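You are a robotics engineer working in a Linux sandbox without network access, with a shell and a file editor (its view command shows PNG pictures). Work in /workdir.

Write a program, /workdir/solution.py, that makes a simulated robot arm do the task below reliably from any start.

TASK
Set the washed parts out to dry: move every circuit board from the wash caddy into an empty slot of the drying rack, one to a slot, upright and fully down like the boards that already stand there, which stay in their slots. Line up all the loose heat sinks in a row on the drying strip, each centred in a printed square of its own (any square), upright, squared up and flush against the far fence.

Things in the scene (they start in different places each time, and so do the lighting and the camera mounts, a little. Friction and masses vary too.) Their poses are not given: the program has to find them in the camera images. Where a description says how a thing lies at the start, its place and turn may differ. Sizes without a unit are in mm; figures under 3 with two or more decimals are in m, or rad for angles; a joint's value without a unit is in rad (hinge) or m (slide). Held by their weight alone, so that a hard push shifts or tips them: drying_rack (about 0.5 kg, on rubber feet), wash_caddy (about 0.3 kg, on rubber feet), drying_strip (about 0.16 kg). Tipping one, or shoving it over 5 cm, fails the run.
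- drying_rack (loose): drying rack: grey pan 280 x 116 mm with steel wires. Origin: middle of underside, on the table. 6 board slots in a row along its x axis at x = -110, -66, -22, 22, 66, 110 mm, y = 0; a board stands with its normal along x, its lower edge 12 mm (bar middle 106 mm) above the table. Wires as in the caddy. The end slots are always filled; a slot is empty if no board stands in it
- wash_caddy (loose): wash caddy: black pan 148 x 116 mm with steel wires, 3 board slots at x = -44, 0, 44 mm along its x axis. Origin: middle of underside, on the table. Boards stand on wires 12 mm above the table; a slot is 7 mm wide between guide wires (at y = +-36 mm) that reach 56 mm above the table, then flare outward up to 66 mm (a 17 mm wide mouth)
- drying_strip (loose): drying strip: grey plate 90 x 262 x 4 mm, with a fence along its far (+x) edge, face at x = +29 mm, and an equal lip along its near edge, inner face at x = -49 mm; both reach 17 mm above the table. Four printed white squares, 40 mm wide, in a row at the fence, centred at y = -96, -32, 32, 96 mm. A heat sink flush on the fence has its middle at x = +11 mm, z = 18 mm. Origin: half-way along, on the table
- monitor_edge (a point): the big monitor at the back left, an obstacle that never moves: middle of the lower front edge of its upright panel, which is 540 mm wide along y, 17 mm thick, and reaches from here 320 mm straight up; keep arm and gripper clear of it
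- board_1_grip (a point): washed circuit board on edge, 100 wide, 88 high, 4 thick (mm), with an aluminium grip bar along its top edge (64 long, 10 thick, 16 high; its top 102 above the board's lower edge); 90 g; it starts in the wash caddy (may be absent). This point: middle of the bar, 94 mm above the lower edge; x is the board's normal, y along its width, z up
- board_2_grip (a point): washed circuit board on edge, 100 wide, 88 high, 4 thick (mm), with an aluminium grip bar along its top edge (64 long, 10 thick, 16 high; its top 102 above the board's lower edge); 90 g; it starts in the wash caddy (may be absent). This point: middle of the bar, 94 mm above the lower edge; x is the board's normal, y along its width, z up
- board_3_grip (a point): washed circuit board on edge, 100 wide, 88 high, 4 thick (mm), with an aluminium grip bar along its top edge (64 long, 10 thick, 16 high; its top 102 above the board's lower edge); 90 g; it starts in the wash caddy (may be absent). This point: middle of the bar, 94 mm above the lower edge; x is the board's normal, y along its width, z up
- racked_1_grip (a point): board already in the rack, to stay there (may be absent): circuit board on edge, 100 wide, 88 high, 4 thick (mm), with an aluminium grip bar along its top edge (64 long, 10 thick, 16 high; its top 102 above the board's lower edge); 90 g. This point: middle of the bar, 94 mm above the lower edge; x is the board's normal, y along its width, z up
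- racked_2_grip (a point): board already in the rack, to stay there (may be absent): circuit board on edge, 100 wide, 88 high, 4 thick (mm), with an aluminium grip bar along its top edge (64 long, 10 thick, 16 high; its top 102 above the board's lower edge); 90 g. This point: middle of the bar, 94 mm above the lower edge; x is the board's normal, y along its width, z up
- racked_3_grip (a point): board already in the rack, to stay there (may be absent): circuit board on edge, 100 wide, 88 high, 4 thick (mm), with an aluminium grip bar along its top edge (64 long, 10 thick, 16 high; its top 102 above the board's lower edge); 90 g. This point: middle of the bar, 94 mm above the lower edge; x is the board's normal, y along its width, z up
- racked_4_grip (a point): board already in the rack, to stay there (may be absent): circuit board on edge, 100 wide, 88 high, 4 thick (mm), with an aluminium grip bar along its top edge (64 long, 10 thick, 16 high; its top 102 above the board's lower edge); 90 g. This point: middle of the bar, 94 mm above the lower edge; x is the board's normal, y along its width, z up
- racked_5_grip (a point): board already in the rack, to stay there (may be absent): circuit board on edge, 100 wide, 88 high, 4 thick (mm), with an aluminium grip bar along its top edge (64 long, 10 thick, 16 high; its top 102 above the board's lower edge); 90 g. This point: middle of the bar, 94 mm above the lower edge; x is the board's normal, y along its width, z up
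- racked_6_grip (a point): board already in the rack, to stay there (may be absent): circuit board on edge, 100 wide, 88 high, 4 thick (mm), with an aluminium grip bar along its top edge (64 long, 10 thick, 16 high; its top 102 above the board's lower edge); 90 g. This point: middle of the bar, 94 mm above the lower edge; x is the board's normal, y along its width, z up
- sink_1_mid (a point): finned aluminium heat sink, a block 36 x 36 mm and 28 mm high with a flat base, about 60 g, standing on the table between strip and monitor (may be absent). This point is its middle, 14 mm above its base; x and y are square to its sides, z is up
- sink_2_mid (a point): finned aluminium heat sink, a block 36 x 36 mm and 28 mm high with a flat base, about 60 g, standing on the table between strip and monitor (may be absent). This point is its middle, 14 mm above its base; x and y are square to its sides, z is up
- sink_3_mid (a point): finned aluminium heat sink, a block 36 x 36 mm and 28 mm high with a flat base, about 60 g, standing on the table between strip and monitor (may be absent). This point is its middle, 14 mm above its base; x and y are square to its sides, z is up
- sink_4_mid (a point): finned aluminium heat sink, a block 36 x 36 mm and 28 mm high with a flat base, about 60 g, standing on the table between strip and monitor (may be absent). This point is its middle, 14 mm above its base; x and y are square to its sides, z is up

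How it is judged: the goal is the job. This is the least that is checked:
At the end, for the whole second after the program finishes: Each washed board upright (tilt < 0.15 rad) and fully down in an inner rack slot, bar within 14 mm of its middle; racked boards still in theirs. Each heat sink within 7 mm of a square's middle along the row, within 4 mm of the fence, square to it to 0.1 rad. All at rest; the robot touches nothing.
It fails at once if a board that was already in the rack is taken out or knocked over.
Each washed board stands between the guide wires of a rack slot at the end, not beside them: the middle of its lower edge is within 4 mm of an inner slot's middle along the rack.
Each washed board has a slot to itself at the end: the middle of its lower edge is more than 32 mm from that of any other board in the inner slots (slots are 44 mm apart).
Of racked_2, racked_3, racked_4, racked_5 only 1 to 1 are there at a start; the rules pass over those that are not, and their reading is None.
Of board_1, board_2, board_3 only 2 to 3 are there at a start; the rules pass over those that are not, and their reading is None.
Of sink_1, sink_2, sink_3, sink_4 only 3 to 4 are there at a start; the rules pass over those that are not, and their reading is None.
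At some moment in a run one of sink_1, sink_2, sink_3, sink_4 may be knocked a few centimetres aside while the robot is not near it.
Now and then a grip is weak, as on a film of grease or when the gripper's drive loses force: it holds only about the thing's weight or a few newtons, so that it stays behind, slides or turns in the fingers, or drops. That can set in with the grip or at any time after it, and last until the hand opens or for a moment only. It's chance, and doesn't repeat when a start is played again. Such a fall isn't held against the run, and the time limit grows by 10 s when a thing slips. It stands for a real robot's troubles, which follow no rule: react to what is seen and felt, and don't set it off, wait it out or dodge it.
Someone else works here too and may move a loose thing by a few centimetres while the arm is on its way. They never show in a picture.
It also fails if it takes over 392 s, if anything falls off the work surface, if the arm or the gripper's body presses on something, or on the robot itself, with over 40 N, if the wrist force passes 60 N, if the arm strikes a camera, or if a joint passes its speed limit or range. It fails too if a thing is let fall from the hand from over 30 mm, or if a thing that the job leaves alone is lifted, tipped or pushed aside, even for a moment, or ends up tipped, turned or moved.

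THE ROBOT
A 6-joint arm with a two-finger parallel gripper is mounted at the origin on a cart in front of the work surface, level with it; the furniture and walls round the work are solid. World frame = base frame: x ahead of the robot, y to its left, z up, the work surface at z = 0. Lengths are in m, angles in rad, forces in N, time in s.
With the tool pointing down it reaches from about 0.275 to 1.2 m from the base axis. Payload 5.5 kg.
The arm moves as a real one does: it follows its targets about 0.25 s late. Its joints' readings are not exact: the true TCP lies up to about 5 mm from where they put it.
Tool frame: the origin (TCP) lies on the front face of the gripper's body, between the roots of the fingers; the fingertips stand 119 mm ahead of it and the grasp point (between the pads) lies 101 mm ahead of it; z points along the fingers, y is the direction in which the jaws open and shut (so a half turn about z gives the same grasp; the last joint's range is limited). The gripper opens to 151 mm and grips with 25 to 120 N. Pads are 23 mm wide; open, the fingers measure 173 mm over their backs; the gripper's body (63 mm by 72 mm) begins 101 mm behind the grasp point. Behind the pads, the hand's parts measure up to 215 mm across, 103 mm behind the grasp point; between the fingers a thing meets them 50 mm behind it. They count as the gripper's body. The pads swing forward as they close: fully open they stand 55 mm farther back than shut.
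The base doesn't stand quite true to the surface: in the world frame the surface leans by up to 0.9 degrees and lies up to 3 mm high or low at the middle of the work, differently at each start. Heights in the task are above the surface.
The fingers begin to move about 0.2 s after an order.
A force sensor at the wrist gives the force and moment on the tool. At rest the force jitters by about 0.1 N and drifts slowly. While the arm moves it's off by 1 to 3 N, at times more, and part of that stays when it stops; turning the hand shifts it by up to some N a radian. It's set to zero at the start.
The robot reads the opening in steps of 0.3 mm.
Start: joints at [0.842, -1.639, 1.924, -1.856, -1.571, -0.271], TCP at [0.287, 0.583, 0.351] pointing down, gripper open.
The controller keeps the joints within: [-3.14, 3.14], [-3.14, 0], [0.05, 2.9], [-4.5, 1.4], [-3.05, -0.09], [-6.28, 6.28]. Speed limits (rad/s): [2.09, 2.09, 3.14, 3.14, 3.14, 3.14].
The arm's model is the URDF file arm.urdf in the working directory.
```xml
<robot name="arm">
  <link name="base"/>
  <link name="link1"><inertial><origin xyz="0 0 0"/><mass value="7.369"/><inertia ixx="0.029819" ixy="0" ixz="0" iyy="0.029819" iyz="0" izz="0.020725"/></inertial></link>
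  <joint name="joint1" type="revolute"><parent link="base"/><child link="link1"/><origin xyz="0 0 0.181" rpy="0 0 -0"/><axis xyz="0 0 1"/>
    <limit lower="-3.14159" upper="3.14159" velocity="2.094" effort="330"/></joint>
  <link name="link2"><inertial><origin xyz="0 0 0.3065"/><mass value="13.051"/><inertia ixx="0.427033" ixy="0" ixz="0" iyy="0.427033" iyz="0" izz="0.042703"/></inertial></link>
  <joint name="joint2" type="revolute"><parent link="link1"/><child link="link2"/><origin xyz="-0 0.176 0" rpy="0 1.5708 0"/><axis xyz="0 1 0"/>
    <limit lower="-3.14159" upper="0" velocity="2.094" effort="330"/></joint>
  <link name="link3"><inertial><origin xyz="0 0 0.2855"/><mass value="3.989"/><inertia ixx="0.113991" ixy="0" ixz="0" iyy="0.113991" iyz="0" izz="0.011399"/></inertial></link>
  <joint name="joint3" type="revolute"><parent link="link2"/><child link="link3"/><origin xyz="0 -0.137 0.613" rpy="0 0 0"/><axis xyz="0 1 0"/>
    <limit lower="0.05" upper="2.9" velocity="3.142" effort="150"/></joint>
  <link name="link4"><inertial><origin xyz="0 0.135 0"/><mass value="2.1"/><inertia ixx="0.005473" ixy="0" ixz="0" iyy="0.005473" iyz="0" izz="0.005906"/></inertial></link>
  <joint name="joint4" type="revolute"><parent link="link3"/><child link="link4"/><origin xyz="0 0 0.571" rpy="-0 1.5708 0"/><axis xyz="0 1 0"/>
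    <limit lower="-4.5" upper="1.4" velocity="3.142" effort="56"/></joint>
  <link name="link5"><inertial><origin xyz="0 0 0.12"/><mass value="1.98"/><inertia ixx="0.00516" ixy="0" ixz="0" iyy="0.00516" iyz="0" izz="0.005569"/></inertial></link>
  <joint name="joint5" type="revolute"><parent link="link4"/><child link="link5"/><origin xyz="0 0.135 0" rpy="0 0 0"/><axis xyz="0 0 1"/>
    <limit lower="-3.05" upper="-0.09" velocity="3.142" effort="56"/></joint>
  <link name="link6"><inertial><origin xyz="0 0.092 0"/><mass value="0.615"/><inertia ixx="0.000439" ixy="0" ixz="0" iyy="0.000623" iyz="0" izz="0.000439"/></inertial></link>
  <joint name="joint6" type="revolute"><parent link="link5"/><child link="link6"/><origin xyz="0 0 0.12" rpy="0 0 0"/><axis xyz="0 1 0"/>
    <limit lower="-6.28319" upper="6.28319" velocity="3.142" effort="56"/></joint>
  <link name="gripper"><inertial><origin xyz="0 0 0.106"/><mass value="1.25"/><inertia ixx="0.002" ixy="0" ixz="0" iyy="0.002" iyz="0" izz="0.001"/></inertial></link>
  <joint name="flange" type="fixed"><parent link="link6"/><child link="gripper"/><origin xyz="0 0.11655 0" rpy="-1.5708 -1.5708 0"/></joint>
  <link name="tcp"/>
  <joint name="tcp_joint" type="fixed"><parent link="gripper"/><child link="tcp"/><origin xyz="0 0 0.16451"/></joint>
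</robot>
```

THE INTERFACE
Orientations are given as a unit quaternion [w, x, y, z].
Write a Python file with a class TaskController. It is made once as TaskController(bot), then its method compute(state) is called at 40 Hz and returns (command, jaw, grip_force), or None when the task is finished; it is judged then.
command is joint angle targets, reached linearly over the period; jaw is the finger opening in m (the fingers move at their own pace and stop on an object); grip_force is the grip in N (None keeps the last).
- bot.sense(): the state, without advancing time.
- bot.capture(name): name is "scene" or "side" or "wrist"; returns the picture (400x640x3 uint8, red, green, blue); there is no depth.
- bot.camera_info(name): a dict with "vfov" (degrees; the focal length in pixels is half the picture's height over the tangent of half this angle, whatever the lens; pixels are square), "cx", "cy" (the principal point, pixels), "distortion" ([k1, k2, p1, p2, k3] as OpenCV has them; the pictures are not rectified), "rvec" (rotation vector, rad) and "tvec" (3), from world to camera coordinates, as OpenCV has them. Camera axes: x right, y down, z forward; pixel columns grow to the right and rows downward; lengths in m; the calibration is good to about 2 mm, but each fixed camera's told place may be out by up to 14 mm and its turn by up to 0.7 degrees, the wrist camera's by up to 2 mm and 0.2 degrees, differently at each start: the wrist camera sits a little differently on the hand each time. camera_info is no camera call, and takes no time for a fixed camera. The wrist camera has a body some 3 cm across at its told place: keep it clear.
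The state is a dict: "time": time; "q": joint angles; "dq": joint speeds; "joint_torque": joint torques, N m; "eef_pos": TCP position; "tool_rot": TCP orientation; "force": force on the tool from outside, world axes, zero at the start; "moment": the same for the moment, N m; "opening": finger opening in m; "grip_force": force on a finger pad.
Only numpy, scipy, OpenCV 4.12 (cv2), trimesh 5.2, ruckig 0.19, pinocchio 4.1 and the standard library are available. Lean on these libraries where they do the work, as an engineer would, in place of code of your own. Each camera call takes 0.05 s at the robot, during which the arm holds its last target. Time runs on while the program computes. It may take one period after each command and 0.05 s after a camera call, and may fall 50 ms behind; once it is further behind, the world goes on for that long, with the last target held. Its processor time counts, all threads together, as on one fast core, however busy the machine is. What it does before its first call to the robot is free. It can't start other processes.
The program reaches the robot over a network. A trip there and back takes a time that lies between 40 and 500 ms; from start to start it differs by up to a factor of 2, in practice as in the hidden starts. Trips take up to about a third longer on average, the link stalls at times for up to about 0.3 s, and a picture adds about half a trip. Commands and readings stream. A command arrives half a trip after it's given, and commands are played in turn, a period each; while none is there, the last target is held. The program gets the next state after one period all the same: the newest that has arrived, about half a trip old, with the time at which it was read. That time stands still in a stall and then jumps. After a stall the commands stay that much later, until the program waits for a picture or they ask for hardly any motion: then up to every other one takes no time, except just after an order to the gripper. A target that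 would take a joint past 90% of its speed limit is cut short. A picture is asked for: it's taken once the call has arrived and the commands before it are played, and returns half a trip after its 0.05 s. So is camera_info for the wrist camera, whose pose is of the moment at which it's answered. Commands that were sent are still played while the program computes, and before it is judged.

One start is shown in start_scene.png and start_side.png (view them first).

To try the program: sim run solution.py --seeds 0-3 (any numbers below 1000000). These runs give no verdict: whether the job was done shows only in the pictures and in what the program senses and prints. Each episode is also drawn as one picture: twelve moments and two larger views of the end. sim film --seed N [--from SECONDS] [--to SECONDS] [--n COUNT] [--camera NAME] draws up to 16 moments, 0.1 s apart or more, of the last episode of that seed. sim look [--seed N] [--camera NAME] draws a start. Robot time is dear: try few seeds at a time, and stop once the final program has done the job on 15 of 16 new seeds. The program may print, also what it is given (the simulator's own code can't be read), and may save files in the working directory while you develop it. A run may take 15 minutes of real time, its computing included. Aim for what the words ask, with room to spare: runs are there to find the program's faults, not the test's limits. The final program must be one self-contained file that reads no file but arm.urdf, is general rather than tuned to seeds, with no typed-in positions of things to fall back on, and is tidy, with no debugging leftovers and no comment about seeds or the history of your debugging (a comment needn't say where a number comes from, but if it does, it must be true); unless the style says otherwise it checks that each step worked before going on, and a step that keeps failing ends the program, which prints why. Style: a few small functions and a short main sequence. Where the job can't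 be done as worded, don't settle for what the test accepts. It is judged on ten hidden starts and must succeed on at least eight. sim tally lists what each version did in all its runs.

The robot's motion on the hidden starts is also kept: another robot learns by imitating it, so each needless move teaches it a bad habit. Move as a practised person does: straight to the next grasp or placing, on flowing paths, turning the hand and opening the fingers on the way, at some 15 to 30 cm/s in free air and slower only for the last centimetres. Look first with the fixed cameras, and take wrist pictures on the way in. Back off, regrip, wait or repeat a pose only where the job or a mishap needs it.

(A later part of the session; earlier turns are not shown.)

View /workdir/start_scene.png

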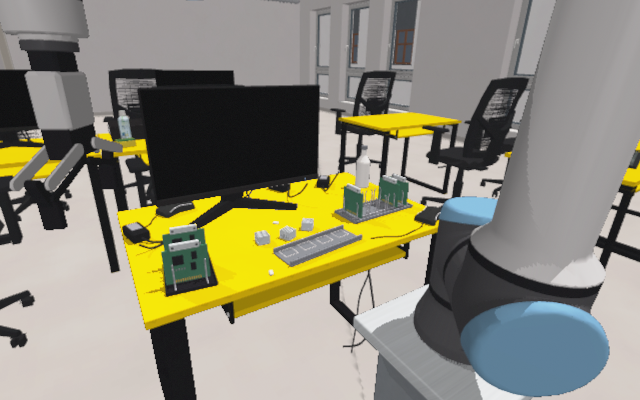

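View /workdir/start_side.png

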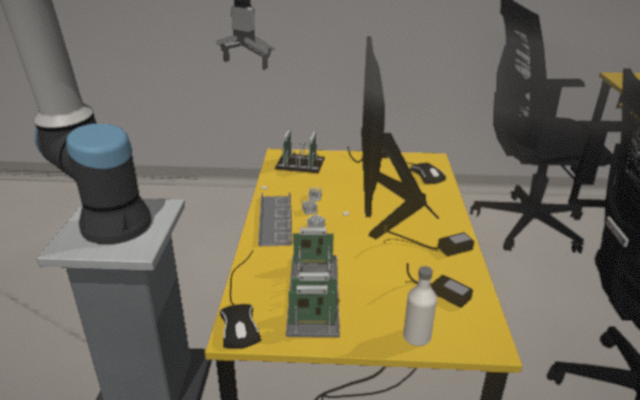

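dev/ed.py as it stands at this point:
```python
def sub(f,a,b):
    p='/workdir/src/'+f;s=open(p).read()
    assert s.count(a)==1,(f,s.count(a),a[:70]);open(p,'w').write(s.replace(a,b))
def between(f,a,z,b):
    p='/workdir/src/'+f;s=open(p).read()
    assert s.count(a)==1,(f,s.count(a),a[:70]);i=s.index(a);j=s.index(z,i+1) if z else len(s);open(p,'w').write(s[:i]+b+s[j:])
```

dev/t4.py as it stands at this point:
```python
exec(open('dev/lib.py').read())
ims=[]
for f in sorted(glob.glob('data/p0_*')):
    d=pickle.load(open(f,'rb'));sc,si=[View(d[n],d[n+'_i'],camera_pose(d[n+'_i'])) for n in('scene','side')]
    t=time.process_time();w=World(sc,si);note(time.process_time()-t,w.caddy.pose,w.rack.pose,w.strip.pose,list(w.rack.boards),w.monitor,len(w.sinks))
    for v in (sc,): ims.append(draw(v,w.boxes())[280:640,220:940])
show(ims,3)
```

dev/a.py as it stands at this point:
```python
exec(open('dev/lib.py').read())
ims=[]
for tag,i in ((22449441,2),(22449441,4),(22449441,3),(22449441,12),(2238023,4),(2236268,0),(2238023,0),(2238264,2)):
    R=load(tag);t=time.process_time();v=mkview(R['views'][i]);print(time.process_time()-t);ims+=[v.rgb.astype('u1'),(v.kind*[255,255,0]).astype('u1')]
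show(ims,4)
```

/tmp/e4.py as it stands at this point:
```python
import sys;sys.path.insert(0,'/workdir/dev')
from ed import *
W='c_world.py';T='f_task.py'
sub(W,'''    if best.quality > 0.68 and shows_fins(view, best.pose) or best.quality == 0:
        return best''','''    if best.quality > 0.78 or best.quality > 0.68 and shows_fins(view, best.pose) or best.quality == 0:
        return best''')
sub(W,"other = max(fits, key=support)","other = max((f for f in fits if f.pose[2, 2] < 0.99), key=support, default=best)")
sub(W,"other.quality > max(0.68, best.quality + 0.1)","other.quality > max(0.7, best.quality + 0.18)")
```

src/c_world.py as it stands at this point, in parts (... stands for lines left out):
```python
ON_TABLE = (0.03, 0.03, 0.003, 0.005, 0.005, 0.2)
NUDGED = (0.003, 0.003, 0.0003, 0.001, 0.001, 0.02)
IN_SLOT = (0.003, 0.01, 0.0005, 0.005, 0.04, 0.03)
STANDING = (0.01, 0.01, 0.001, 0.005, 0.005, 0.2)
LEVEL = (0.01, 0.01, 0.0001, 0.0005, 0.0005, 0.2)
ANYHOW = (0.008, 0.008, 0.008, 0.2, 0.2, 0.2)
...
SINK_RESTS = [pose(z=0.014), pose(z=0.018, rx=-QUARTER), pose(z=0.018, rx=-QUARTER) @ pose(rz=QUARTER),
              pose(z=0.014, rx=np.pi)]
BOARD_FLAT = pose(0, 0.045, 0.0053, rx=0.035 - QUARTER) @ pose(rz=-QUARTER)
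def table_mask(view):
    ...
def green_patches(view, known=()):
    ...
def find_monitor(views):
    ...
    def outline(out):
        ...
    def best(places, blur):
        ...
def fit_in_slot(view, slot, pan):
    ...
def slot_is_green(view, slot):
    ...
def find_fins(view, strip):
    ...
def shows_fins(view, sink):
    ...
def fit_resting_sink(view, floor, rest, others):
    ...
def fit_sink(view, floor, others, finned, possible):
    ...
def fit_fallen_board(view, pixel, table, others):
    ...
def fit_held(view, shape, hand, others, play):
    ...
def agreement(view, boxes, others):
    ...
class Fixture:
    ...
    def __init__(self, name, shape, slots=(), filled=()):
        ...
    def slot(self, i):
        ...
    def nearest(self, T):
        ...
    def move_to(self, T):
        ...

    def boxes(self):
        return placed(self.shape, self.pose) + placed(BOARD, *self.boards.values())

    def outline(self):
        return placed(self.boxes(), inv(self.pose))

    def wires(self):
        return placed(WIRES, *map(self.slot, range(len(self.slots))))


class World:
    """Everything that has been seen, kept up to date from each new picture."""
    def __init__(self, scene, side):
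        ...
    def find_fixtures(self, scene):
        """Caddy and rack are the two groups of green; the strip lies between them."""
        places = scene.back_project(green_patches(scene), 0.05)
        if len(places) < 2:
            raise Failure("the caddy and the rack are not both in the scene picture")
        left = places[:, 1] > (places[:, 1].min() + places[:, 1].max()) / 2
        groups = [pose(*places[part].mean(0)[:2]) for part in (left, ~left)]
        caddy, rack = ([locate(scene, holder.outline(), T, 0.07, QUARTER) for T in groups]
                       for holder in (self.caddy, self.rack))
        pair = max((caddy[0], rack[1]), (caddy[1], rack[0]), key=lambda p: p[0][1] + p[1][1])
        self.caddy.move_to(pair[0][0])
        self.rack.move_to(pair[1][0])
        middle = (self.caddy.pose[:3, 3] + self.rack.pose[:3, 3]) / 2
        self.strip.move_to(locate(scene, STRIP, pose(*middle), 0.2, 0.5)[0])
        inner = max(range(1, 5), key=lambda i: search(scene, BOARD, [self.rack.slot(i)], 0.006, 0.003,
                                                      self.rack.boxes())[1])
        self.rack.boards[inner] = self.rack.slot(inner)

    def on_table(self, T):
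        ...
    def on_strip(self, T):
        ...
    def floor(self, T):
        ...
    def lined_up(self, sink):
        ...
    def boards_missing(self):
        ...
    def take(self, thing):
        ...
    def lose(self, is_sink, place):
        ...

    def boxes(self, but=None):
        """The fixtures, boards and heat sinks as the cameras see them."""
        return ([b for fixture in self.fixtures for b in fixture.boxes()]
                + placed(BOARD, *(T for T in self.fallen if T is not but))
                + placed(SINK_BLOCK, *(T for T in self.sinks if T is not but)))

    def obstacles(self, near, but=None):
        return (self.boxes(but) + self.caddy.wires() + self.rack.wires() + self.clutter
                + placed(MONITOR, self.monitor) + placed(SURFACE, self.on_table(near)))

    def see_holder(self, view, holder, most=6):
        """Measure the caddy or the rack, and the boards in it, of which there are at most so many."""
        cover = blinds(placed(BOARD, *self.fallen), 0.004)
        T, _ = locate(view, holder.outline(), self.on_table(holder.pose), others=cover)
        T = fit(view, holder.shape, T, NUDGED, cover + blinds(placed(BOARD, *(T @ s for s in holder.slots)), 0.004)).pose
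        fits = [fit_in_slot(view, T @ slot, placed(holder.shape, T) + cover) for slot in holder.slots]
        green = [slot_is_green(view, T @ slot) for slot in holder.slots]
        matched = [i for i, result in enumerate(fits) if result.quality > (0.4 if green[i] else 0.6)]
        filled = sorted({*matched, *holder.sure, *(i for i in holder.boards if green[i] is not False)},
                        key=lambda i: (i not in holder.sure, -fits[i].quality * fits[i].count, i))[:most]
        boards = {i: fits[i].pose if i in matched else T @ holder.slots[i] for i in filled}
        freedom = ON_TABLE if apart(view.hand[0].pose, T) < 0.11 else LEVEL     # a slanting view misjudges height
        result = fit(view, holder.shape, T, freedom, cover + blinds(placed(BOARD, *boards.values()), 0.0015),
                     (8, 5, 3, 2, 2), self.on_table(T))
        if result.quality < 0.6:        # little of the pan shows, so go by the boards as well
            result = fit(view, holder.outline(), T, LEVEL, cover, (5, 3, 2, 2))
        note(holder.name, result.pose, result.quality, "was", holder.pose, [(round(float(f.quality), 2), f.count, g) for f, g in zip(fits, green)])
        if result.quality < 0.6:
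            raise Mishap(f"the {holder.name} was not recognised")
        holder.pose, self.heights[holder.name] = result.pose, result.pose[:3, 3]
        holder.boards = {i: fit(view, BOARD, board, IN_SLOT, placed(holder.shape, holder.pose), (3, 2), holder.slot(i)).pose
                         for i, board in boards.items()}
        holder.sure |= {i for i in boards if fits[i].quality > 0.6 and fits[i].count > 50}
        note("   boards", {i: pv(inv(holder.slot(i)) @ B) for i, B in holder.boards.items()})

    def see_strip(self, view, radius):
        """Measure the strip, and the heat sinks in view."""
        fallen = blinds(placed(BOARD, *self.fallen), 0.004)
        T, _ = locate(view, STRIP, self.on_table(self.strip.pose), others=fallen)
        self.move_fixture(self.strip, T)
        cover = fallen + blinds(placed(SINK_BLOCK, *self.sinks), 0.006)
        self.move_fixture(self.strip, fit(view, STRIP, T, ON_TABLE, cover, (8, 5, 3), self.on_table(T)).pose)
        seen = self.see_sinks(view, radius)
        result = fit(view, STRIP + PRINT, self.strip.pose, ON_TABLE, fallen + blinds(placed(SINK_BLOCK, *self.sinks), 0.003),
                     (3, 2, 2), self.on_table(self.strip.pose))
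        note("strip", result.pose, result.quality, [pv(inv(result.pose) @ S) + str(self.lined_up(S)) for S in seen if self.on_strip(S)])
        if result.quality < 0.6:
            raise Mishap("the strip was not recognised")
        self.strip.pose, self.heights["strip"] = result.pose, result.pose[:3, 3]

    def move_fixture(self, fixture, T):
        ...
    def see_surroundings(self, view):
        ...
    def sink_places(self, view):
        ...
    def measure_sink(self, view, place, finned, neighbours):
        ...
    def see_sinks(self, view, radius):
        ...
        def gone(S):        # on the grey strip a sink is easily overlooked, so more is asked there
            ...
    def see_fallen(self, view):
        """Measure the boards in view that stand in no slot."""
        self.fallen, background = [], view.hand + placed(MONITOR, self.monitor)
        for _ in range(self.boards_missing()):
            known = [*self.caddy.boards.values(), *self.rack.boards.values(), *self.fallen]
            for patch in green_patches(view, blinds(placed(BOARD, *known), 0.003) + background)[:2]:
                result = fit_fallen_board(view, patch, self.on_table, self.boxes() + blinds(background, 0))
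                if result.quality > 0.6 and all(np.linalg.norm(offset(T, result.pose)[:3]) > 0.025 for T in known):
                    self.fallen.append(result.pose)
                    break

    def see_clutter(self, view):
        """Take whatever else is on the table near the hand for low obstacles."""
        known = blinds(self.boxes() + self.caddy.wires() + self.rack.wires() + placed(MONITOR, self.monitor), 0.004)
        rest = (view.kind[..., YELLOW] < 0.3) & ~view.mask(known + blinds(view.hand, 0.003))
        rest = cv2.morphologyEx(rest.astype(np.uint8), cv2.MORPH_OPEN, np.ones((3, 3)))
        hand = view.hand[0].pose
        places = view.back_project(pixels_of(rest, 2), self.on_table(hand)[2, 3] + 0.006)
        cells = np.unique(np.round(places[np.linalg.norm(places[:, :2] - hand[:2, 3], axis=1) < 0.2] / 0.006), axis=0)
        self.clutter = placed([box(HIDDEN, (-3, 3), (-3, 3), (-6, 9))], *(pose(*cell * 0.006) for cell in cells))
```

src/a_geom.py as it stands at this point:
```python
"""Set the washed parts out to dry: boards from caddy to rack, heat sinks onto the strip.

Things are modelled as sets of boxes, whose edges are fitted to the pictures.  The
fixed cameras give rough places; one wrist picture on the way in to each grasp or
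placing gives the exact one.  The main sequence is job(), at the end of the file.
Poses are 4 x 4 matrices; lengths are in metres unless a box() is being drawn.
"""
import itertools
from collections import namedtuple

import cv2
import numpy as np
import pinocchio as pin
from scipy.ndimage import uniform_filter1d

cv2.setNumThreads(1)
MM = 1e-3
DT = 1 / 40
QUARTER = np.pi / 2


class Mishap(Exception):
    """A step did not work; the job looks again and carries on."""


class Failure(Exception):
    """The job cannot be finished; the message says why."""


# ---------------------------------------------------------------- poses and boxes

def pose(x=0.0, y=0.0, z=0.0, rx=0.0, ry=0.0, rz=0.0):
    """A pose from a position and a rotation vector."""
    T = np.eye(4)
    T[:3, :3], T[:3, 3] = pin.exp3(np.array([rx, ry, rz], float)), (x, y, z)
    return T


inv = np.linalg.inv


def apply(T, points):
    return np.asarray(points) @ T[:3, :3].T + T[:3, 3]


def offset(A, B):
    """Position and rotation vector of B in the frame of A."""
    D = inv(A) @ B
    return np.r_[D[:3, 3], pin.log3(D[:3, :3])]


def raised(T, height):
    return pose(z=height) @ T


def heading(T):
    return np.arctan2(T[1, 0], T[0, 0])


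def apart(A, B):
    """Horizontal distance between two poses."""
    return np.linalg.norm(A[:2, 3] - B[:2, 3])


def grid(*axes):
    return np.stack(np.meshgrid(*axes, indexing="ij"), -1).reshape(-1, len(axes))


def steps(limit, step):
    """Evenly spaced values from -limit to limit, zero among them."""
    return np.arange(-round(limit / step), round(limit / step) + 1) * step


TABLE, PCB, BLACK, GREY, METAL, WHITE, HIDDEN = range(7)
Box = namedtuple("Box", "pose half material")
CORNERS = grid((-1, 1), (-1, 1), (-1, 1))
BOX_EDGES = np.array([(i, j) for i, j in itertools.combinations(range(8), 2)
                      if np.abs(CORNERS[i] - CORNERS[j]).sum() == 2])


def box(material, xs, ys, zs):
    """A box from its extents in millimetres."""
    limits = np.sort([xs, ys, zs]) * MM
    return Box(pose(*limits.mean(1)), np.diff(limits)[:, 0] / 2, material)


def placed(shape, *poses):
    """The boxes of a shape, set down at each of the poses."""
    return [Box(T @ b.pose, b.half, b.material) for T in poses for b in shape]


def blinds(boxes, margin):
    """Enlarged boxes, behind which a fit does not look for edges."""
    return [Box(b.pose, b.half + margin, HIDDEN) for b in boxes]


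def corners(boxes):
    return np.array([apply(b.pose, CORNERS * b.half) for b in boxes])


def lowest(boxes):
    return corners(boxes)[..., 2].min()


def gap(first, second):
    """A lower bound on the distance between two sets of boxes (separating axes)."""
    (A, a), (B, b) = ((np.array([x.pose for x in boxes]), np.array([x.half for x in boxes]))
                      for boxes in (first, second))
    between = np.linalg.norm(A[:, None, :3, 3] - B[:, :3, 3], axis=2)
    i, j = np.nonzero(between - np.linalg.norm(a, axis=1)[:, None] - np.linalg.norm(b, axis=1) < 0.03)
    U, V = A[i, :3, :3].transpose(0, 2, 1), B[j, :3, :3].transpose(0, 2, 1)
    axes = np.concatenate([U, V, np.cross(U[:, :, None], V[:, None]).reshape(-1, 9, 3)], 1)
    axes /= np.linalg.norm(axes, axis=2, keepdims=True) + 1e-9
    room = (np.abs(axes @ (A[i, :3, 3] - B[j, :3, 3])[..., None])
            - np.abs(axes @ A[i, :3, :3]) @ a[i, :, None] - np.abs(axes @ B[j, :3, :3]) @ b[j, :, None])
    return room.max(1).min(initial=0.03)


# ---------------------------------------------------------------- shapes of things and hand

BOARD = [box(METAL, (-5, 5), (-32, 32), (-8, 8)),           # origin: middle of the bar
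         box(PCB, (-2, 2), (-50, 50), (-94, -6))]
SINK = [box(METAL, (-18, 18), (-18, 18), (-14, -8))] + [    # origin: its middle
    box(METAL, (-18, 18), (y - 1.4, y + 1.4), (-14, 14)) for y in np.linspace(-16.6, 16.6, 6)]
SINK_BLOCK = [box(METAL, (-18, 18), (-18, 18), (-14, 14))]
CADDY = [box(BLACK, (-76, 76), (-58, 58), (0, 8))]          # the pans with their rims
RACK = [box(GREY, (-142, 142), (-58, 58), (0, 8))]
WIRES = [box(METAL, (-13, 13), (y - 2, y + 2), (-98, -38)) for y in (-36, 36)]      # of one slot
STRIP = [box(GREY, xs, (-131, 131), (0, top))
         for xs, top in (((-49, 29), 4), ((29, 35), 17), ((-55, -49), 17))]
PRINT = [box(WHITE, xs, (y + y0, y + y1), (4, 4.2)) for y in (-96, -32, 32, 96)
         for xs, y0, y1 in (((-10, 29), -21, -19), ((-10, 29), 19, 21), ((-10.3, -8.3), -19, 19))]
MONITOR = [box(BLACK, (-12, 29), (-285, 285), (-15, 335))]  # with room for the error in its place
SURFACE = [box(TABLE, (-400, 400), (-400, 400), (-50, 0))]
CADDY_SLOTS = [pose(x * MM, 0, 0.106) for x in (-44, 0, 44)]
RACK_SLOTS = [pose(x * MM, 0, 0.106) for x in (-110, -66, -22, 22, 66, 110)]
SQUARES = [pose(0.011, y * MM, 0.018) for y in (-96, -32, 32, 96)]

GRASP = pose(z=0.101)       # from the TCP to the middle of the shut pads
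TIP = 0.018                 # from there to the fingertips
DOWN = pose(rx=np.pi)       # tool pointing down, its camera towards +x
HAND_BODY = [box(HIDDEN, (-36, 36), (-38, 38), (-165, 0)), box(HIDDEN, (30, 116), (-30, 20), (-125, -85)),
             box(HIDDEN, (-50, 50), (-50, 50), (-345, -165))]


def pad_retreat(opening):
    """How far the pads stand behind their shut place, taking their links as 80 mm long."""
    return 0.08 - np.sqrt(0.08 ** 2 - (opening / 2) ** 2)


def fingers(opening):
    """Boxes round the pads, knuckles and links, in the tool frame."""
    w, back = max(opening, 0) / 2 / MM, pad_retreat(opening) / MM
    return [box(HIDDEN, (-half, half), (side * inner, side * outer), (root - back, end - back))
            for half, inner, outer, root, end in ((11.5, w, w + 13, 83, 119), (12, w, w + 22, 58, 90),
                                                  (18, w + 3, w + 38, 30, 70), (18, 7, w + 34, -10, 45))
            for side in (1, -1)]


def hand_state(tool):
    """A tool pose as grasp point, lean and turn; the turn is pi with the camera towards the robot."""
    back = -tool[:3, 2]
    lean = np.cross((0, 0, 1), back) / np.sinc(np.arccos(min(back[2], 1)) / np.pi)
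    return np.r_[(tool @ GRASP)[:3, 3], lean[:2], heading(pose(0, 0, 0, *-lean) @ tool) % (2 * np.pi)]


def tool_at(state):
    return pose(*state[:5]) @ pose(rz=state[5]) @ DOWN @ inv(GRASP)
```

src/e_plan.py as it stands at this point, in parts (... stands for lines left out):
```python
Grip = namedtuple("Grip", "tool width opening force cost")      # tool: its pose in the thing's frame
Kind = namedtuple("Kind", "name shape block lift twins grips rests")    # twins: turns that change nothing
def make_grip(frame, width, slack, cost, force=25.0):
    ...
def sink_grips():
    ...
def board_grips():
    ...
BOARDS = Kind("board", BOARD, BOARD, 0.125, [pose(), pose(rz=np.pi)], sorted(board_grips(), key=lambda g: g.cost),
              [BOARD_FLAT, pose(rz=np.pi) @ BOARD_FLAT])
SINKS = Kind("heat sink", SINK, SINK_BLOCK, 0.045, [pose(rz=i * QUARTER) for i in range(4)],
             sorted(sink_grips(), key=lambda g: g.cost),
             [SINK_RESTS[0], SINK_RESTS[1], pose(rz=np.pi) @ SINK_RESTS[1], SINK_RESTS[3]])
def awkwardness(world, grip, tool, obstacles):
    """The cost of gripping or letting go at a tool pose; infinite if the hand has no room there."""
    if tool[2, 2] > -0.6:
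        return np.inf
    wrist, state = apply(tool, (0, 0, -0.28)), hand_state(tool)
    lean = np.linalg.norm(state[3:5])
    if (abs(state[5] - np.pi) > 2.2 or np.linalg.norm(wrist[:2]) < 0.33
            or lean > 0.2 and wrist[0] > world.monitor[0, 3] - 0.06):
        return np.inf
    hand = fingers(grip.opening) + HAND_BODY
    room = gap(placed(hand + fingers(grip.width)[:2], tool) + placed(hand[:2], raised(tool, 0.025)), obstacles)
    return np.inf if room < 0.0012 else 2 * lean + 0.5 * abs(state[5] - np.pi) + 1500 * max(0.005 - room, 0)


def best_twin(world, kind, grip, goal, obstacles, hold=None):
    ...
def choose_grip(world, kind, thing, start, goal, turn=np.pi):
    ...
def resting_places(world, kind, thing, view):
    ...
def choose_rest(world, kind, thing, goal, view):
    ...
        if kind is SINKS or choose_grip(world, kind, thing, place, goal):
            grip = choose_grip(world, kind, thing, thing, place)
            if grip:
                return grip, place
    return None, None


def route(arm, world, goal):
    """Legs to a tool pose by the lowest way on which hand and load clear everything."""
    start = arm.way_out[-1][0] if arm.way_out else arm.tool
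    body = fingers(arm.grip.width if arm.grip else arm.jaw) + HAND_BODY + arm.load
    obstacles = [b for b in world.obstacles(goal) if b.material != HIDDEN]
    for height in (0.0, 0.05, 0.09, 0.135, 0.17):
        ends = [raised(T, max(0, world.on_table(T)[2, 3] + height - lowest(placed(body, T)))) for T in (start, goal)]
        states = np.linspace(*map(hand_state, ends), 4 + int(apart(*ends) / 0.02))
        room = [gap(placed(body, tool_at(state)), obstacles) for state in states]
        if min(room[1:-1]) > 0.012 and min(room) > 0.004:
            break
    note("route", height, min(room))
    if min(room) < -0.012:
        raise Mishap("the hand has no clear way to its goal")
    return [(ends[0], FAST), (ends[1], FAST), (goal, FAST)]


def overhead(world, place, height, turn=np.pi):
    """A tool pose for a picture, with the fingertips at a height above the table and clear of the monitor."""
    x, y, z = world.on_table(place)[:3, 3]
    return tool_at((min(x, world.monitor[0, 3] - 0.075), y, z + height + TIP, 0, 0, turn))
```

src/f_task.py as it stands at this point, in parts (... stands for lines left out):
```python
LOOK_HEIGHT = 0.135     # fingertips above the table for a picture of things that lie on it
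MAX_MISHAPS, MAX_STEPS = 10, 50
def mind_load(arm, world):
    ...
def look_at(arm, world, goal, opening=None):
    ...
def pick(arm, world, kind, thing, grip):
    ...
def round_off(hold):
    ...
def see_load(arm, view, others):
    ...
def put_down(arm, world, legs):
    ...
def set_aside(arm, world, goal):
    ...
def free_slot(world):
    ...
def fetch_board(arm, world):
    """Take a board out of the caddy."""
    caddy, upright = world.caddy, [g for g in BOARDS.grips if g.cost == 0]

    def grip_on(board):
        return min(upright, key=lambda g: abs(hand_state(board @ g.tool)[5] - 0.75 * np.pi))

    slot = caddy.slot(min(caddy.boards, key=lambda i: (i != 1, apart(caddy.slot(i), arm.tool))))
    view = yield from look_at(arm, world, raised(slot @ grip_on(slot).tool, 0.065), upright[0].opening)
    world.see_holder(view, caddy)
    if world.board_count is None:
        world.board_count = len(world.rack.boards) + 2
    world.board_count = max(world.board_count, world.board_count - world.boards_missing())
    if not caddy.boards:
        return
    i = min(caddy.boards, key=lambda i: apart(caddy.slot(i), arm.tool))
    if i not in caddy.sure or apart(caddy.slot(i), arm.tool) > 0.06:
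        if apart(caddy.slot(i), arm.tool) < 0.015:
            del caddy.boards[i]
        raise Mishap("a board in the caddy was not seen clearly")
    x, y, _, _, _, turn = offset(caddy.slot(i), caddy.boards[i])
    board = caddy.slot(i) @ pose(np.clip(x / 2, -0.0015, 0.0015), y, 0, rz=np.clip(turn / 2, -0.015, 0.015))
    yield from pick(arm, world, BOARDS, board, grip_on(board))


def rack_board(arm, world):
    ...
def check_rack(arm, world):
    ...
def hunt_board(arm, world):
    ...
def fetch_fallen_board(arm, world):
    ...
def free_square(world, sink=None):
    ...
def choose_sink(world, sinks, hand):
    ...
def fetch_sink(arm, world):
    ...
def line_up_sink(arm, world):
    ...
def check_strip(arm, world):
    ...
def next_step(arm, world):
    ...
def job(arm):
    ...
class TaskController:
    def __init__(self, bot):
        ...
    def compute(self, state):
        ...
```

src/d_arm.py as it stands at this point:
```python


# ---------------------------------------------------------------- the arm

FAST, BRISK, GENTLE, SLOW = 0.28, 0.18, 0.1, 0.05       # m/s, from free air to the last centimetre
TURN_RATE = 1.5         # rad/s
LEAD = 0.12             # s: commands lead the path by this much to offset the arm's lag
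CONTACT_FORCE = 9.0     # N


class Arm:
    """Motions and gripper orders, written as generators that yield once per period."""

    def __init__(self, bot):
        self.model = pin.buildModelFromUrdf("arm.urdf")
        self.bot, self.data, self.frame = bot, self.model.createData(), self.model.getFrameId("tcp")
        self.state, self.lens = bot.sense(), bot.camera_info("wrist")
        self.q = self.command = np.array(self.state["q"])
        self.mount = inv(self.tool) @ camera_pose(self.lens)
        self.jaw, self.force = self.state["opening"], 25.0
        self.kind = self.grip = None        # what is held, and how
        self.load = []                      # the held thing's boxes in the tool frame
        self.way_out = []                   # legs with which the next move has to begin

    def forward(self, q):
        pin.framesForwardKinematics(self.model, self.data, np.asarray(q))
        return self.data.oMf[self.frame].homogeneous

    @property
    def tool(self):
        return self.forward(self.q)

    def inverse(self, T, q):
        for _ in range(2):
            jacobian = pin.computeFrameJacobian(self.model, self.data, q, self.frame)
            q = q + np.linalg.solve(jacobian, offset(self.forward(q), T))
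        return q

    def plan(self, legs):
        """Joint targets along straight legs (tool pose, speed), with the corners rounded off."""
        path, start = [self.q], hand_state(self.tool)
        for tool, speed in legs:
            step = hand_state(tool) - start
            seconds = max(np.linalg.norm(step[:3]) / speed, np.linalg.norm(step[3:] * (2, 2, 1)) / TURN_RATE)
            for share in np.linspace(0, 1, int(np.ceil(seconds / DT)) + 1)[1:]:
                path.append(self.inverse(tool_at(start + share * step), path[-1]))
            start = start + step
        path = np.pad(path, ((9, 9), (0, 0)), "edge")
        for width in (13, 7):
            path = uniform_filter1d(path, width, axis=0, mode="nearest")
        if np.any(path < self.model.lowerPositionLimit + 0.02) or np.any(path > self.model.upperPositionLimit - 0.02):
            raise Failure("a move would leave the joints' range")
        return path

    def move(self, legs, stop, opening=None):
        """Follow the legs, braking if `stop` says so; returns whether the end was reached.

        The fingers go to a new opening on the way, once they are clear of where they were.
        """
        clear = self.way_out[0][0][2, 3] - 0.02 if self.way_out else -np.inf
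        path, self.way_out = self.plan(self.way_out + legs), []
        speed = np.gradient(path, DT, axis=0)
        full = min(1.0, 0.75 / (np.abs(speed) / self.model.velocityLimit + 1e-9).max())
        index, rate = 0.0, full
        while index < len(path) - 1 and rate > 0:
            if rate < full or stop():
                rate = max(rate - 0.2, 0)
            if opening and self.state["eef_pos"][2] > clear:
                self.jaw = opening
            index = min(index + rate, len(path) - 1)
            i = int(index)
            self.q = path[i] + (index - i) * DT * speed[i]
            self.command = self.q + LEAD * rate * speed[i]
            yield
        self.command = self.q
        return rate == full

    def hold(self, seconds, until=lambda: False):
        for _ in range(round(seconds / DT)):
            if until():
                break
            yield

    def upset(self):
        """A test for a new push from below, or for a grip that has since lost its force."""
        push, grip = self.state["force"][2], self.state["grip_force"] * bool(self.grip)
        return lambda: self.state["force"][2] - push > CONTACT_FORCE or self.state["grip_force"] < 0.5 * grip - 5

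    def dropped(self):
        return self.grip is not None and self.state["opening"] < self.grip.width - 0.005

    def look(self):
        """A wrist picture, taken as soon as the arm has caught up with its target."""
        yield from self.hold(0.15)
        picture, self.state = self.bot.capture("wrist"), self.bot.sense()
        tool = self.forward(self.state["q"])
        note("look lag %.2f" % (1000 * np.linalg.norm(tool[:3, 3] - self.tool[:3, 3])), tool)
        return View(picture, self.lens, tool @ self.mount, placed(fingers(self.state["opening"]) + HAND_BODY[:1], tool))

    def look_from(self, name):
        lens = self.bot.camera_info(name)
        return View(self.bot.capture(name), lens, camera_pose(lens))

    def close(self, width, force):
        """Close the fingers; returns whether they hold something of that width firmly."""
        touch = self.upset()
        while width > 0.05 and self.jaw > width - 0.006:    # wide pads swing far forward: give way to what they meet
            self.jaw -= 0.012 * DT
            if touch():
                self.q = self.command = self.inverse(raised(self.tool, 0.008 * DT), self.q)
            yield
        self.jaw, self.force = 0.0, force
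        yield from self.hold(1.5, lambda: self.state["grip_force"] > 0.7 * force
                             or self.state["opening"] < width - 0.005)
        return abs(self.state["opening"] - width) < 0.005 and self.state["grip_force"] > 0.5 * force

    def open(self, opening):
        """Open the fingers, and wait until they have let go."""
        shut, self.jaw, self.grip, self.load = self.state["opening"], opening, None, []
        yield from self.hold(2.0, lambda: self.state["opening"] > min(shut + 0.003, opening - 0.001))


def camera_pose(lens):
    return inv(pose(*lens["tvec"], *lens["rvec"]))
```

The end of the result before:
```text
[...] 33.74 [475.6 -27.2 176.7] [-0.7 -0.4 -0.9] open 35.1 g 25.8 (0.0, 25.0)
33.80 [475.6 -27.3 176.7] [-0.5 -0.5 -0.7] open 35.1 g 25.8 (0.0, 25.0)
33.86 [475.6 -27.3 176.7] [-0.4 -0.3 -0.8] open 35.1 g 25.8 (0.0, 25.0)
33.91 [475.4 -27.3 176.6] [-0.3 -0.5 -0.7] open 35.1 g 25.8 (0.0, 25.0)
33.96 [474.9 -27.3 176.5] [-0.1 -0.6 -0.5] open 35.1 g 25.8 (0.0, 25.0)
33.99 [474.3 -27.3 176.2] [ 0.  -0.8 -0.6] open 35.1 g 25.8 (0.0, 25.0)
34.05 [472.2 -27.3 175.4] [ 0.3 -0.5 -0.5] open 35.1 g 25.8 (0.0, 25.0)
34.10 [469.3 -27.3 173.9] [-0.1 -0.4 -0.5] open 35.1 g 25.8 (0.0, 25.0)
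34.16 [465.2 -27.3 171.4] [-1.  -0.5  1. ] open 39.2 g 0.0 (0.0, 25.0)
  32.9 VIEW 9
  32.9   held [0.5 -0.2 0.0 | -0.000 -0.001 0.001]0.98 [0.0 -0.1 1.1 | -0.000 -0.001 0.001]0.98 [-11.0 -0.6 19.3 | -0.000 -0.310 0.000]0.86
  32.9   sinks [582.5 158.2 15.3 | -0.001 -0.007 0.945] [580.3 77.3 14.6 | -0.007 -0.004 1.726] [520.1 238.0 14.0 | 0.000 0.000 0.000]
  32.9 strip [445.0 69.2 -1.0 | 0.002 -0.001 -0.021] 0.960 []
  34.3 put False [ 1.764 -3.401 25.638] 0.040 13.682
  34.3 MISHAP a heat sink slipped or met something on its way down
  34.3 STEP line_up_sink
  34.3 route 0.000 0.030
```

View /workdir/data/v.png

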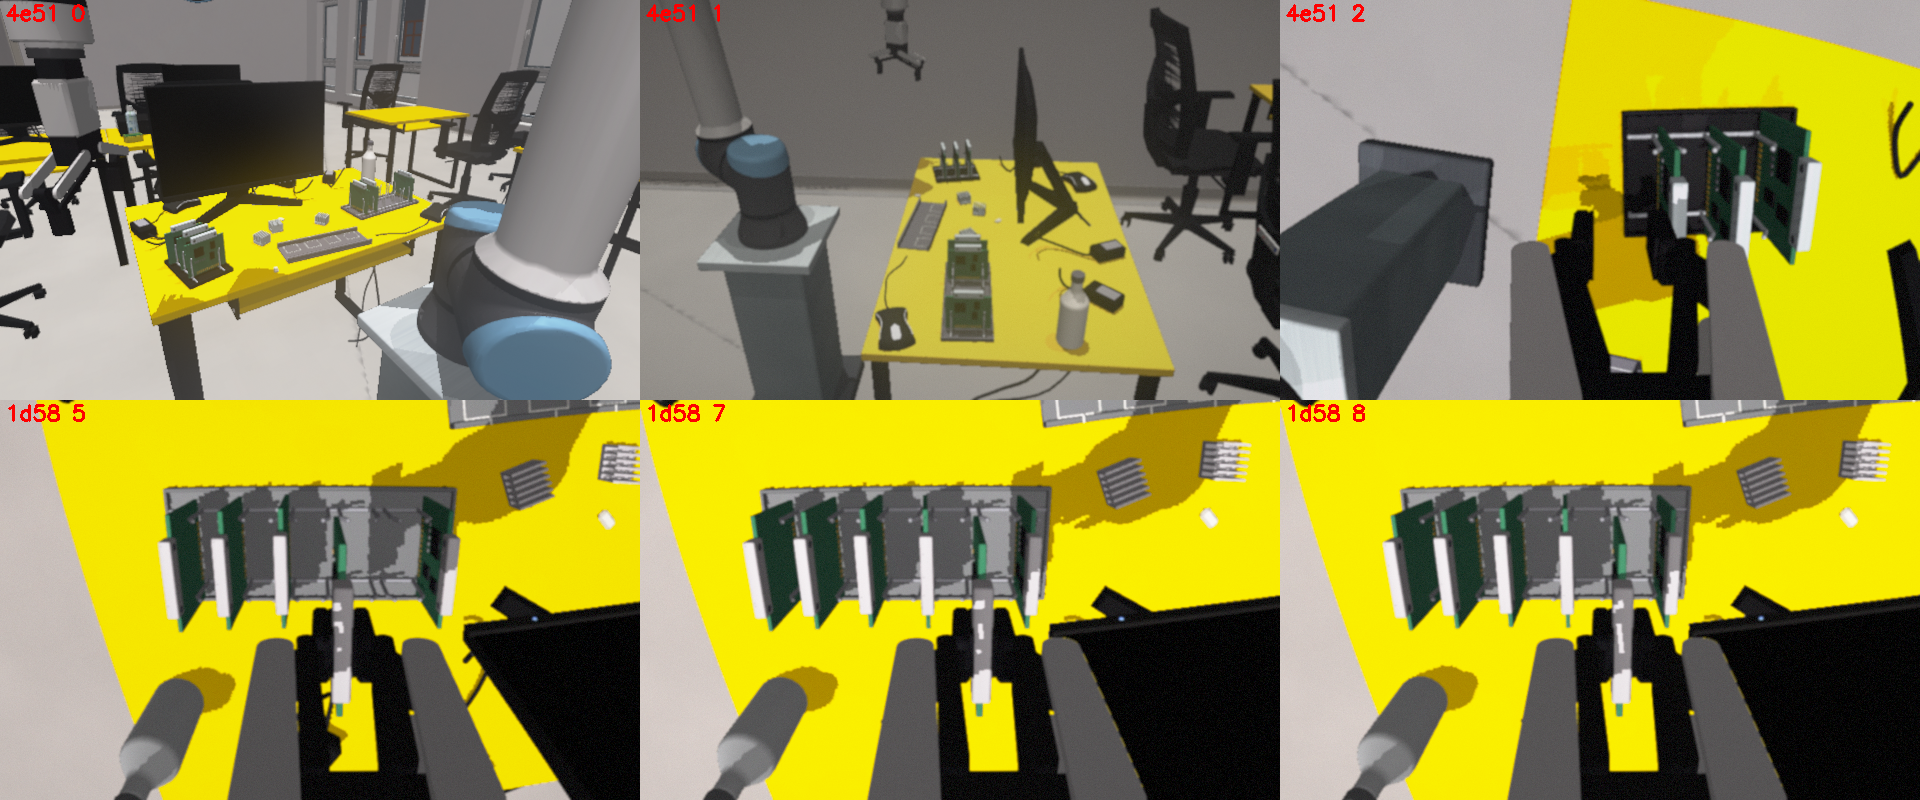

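```bash
cd /workdir; cat > dev/t11.py <<'E'
exec(open('dev/lib.py').read());_n=note;note=lambda *a:None
import re
ims=[];E=[]
for f in sorted(glob.glob('data/run_2[5-9]???????.txt')):
    tag=f[9:-4];txt=open(f).read()
    if not os.path.exists(f[:-3]+'pks'):continue
    key=re.search(r'world (\[[^\]]*\])',txt)[1]
    if key in [e[0] for e in E]:continue
    E.append((key,));R=load(tag);sc,si=mkview(R['views'][0]),mkview(R['views'][1]);w=World(sc,si);out=[]
    for n in ('caddy','rack','strip'):
        m=re.search(n+r' \[([-\d. ]*)\|',txt)
        out.append((getattr(w,n).pose[:2,3]*1e3-np.array(m[1].split(),float)[:2]).round(0) if m else None)
    print(tag,*out,w.monitor[:3,3],len(w.sinks),list(w.rack.boards),re.findall(r'rack \[.*\n.*boards (.*)',txt)[:1] and sorted(eval(re.findall(r'rack \[.*\n.*boards (.*)',txt)[0])))
    if tag=='271374e51': ims=[draw(sc,w.boxes(),k=3)[450:1000,300:1400],draw(si,w.boxes(),k=3)[400:950,500:1600]]
show(ims,1)
E
python dev/t11.py
```

View /workdir/data/v.png

```text
257724272 [-11.  15.] [ 8. 11.] [ 0. 13.] [0.705 0.175 0.11 ] 4 [0, 5, 4] [0, 4, 5]
2577242fb [25. 11.] [31.  0.] [26.  2.] [0.715 0.185 0.125] 4 [0, 5, 3] [0, 3, 5]
25772ba50 [-14.   8.] [-25.  18.] None [0.685 0.17  0.11 ] 3 [0, 5, 3] [0, 3, 5]
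25772d48a [-14.  16.] [-33.  32.] [-23.  18.] [0.705 0.175 0.105] 4 [0, 5, 2] [0, 2, 5]
260194173 [15.  4.] [5. 4.] [10.  1.] [0.695 0.175 0.12 ] 3 [0, 5, 4] [0, 4, 5]
26019821b [18.  2.] [ 35. -15.] [22. -9.] [0.705 0.17  0.12 ] 3 [0, 5, 2] [0, 2, 5]
26019deaf [-11.   8.] [-6. 11.] [13. 18.] [0.685 0.185 0.11 ] 3 [0, 5, 4] [0, 4, 5]
26162c28c [-25.   9.] [-10.  11.] None [0.695 0.175 0.105] 4 [0, 5, 4] [0, 4, 5]
26259a354 [2. 1.] [ 8. -8.] [ 8. -5.] [0.695 0.17  0.12 ] 3 [0, 5, 1] [0, 1, 5]
26259bc71 [-6.  6.] [17. -8.] [ 3. -1.] [0.68  0.185 0.125] 4 [0, 5, 4] [0, 4, 5]
26260ba94 [-12.  15.] [-2. 18.] [-5. 17.] [0.685 0.195 0.11 ] 3 [0, 5, 2] [0, 2, 5]
266952311 [-12.  -7.] [-35.  16.] [-22.   2.] [0.7   0.155 0.105] 4 [0, 5, 1] [0, 1, 5]
269194c93 [-12.   1.] [-11.   2.] [-11.   4.] [0.69 0.17 0.12] 4 [0, 5, 2] [0, 2, 5]
26919a823 [-17.  11.] [-11.  24.] [-33.  21.] [0.7   0.19  0.095] 3 [0, 5, 2] [0, 2, 5]
2692057a2 [-19.  19.] [-15.  29.] [-14.  21.] [0.695 0.195 0.1  ] 4 [0, 5, 2] [0, 2, 5]
269207a41 [20. 11.] [21. 12.] [21. 11.] [0.685 0.195 0.12 ] 4 [0, 5, 1] [0, 1, 5]
271371d58 [22. -6.] [ 31. -18.] None [0.695 0.175 0.12 ] 3 [0, 5, 2] [0, 2, 5]
271374e51 [-42.   8.] None None [0.695 0.175 0.1  ] 3 [0, 5, 1] []
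271377d7c [10. -9.] [ 26. -34.] [ 33. -33.] [0.695 0.16  0.12 ] 3 [0, 5, 2] [0, 2, 5]
```

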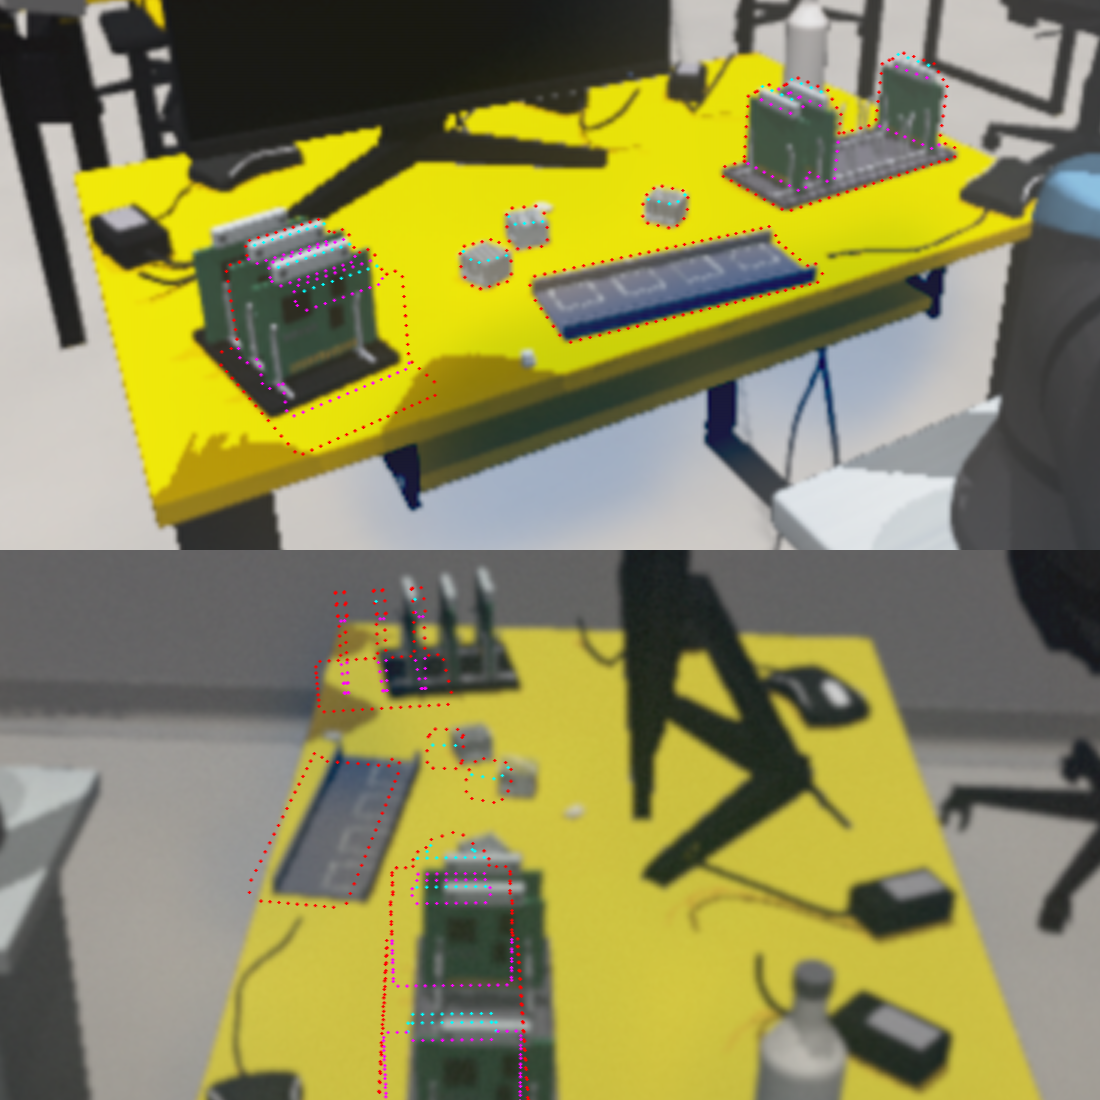

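```bash
cd /workdir; cat > /tmp/e11.py <<'E'
import sys;sys.path.insert(0,'/workdir/dev')
from ed import *
W='c_world.py';P='e_plan.py';T='f_task.py';G='a_geom.py'
sub(W,'''    def wires(self):''','''    def locate(self, view, guess, turn=0.3, others=()):
        """A rough pose near a guess, and its score; the boards also match when the pose is one slot out."""
        T, _ = locate(view, self.outline(), guess, 0.07, turn, others)
        return max((locate(view, self.outline(), T @ pose(x), 0.014, 0.1, others) for x in steps(0.044, 0.044)),
                   key=lambda found: found[1])

    def wires(self):''')
sub(W,"[locate(scene, holder.outline(), T, 0.07, QUARTER) for T in groups]","[holder.locate(scene, T, QUARTER) for T in groups]")
sub(W,"T, _ = locate(view, holder.outline(), self.on_table(holder.pose), others=cover)","T, _ = holder.locate(view, self.on_table(holder.pose), others=cover)")
sub(W,'''            raise Mishap(f"the {holder.name} was not recognised")''','''            holder.move_to(self.on_table(locate(view, holder.outline(), holder.pose, 0.15, 0.6)[0]))
            raise Mishap(f"the {holder.name} was not recognised")''')
sub(W,'''            raise Mishap("the strip was not recognised")''','''            self.move_fixture(self.strip, self.on_table(locate(view, STRIP, self.strip.pose, 0.15, 0.6)[0]))
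            raise Mishap("the strip was not recognised")''')
sub(W,'''    def obstacles(self, near, but=None):
        return (self.boxes(but) + self.caddy.wires() + self.rack.wires() + self.clutter
                + placed(MONITOR, self.monitor) + placed(SURFACE, self.on_table(near)))''','''    def obstacles(self, near, but=None):
        """All that stands on the table but the monitor, and last the table itself."""
        return (self.boxes(but) + self.caddy.wires() + self.rack.wires() + self.clutter
                + placed(SURFACE, self.on_table(near)))''')
sub(G,"MONITOR = [box(BLACK, (-12, 29), (-285, 285), (-15, 335))]  # with room for the error in its place","MONITOR = [box(BLACK, (0, 17), (-270, 270), (0, 320))]")
sub(G,'''HAND_BODY = [box(HIDDEN, (-36, 36), (-38, 38), (-165, 0)), box(HIDDEN, (30, 116), (-30, 20), (-125, -85)),
             box(HIDDEN, (-50, 50), (-50, 50), (-345, -165))]''','''HAND_BODY = [box(HIDDEN, (-36, 36), (-38, 38), (-165, 0)), box(HIDDEN, (30, 116), (-30, 20), (-125, -85)),
             *placed([box(HIDDEN, (-48, 48), (-20, 20), (-345, -165))],        # body, camera and round wrist
                     *(pose(rz=i * np.pi / 4) for i in range(4)))]''')
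sub(W,"view.hand + placed(MONITOR, self.monitor)","view.hand + blinds(placed(MONITOR, self.monitor), 0.015)")
sub(W,"self.boxes() + blinds(background, 0)","self.boxes() + background")
sub(W,'''        known = blinds(self.boxes() + self.caddy.wires() + self.rack.wires() + placed(MONITOR, self.monitor), 0.004)
''','''        known = (blinds(self.boxes() + self.caddy.wires() + self.rack.wires(), 0.004)
                 + blinds(placed(MONITOR, self.monitor), 0.018))
''')
sub(P,'''    return np.inf if room < 0.0012 else 2 * lean + 0.5 * abs(state[5] - np.pi) + 1500 * max(0.005 - room, 0)''','''    berth = gap(placed(hand, tool), placed(MONITOR, world.monitor))     # its place is known only roughly
    if room < 0.0012 or berth < 0.002:
        return np.inf
    return 2 * lean + 0.5 * abs(state[5] - np.pi) + 1500 * (max(0.005 - room, 0) + max(0.016 - berth, 0))''')
between(P,'def route(','def overhead','''def route(arm, world, goal):
    """Legs to a tool pose by the lowest way on which hand and load clear everything, bowed away from the monitor."""
    start = arm.way_out[-1][0] if arm.way_out else arm.tool
    body = fingers(arm.grip.width if arm.grip else max(arm.jaw, 0.05)) + HAND_BODY + arm.load

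    def room(stops, obstacles):
        return [gap(placed(body, tool_at(state)), obstacles) for A, B in zip(stops, stops[1:])
                for state in np.linspace(hand_state(A), hand_state(B), 4 + int(apart(A, B) / 0.02))]

    for height in (0.0, 0.05, 0.09, 0.135, 0.17):
        A, B = (raised(T, max(0, world.on_table(T)[2, 3] + height - lowest(placed(body, T)))) for T in (start, goal))
        gaps = room([A, B], [b for b in world.obstacles(goal) if b.material != HIDDEN])
        if min(gaps[1:-1]) > 0.012 and min(gaps) > 0.004:
            break
    middle = [tool_at(state) for state in np.linspace(hand_state(A), hand_state(B), 8)[[1, -2]]]
    for bow in (0.0, 0.02, 0.04, 0.08):
        stops = [A, *(pose(-bow) @ T for T in middle), B]
        berth = room(stops, placed(MONITOR, world.monitor))
        note("route", height, min(gaps), bow, min(berth))
        if min(berth) > min(0.02, berth[0] - 0.002, berth[-1] - 0.002) and min(gaps) > -0.012:
            return [(T, FAST) for T in (*stops, goal)]
    raise Mishap("the hand has no clear way to its goal")


''')
sub(T,'''    yield from pick(arm, world, BOARDS, board, grip_on(board))
''','''    yield from pick(arm, world, BOARDS, board, grip_on(board))
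''')
sub('d_arm.py','''            for share in np.linspace(0, 1, int(np.ceil(seconds / DT)) + 1)[1:]:''','''            for share in np.linspace(0, 1, max(round(seconds / DT), seconds > 1e-4) + 1)[1:]:''')
E
python /tmp/e11.py; sed -i 's/if tag==.271374e51.: ims=.*/pass/; s/^show.*//' dev/t11.py; python dev/t11.py; python dev/t4.py | cut -c1-5 | xargs
```

```text
257724272 [-11.  15.] [ 8. 11.] [ 0. 13.] [0.705 0.175 0.11 ] 4 [0, 5, 4] [0, 4, 5]
2577242fb [25. 11.] [31.  0.] [26.  2.] [0.715 0.185 0.125] 4 [0, 5, 3] [0, 3, 5]
25772ba50 [-14.   5.] [-25.  18.] None [0.685 0.17  0.11 ] 3 [0, 5, 3] [0, 3, 5]
25772d48a [20. 16.] [-33.  32.] [-21.  21.] [0.705 0.175 0.105] 4 [0, 5, 2] [0, 2, 5]
260194173 [15.  4.] [5. 4.] [10.  1.] [0.695 0.175 0.12 ] 3 [0, 5, 4] [0, 4, 5]
26019821b [18.  2.] [ 35. -15.] [22. -9.] [0.705 0.17  0.12 ] 3 [0, 5, 2] [0, 2, 5]
26019deaf [-11.   8.] [-6. 11.] [13. 18.] [0.685 0.185 0.11 ] 3 [0, 5, 4] [0, 4, 5]
26162c28c [-25.   9.] [-10.  11.] None [0.695 0.175 0.105] 4 [0, 5, 4] [0, 4, 5]
26259a354 [2. 1.] [ 8. -8.] [ 8. -5.] [0.695 0.17  0.12 ] 3 [0, 5, 1] [0, 1, 5]
26259bc71 [-6.  6.] [17. -8.] [ 3. -1.] [0.68  0.185 0.125] 4 [0, 5, 4] [0, 4, 5]
26260ba94 [-11.  15.] [-2. 18.] [-5. 17.] [0.685 0.195 0.11 ] 3 [0, 5, 2] [0, 2, 5]
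266952311 [-12.  -7.] [-35.  16.] [-22.   2.] [0.7   0.155 0.105] 4 [0, 5, 1] [0, 1, 5]
269194c93 [-12.   1.] [-11.   2.] [-11.   4.] [0.69 0.17 0.12] 4 [0, 5, 2] [0, 2, 5]
26919a823 [-17.  11.] [-11.  24.] [-33.  21.] [0.7   0.19  0.095] 3 [0, 5, 2] [0, 2, 5]
2692057a2 [-18.  19.] [-15.  29.] [-13.  21.] [0.695 0.195 0.1  ] 4 [0, 5, 2] [0, 2, 5]
269207a41 [20. 11.] [21. 12.] [21. 11.] [0.685 0.195 0.12 ] 4 [0, 5, 1] [0, 1, 5]
271371d58 [22. -6.] [ 31. -18.] None [0.695 0.175 0.12 ] 3 [0, 5, 2] [0, 2, 5]
271374e51 [ 2. 23.] None None [0.695 0.175 0.1  ] 3 [0, 5, 1] []
271377d7c [10. -9.] [ 26. -34.] [ 33. -33.] [0.695 0.16  0.12 ] 3 [0, 5, 2] [0, 2, 5]
0.574 0.589 0.582 0.587 0.571 0.581 0.579 0.579 0.585 0.575 0.574 0.582
```

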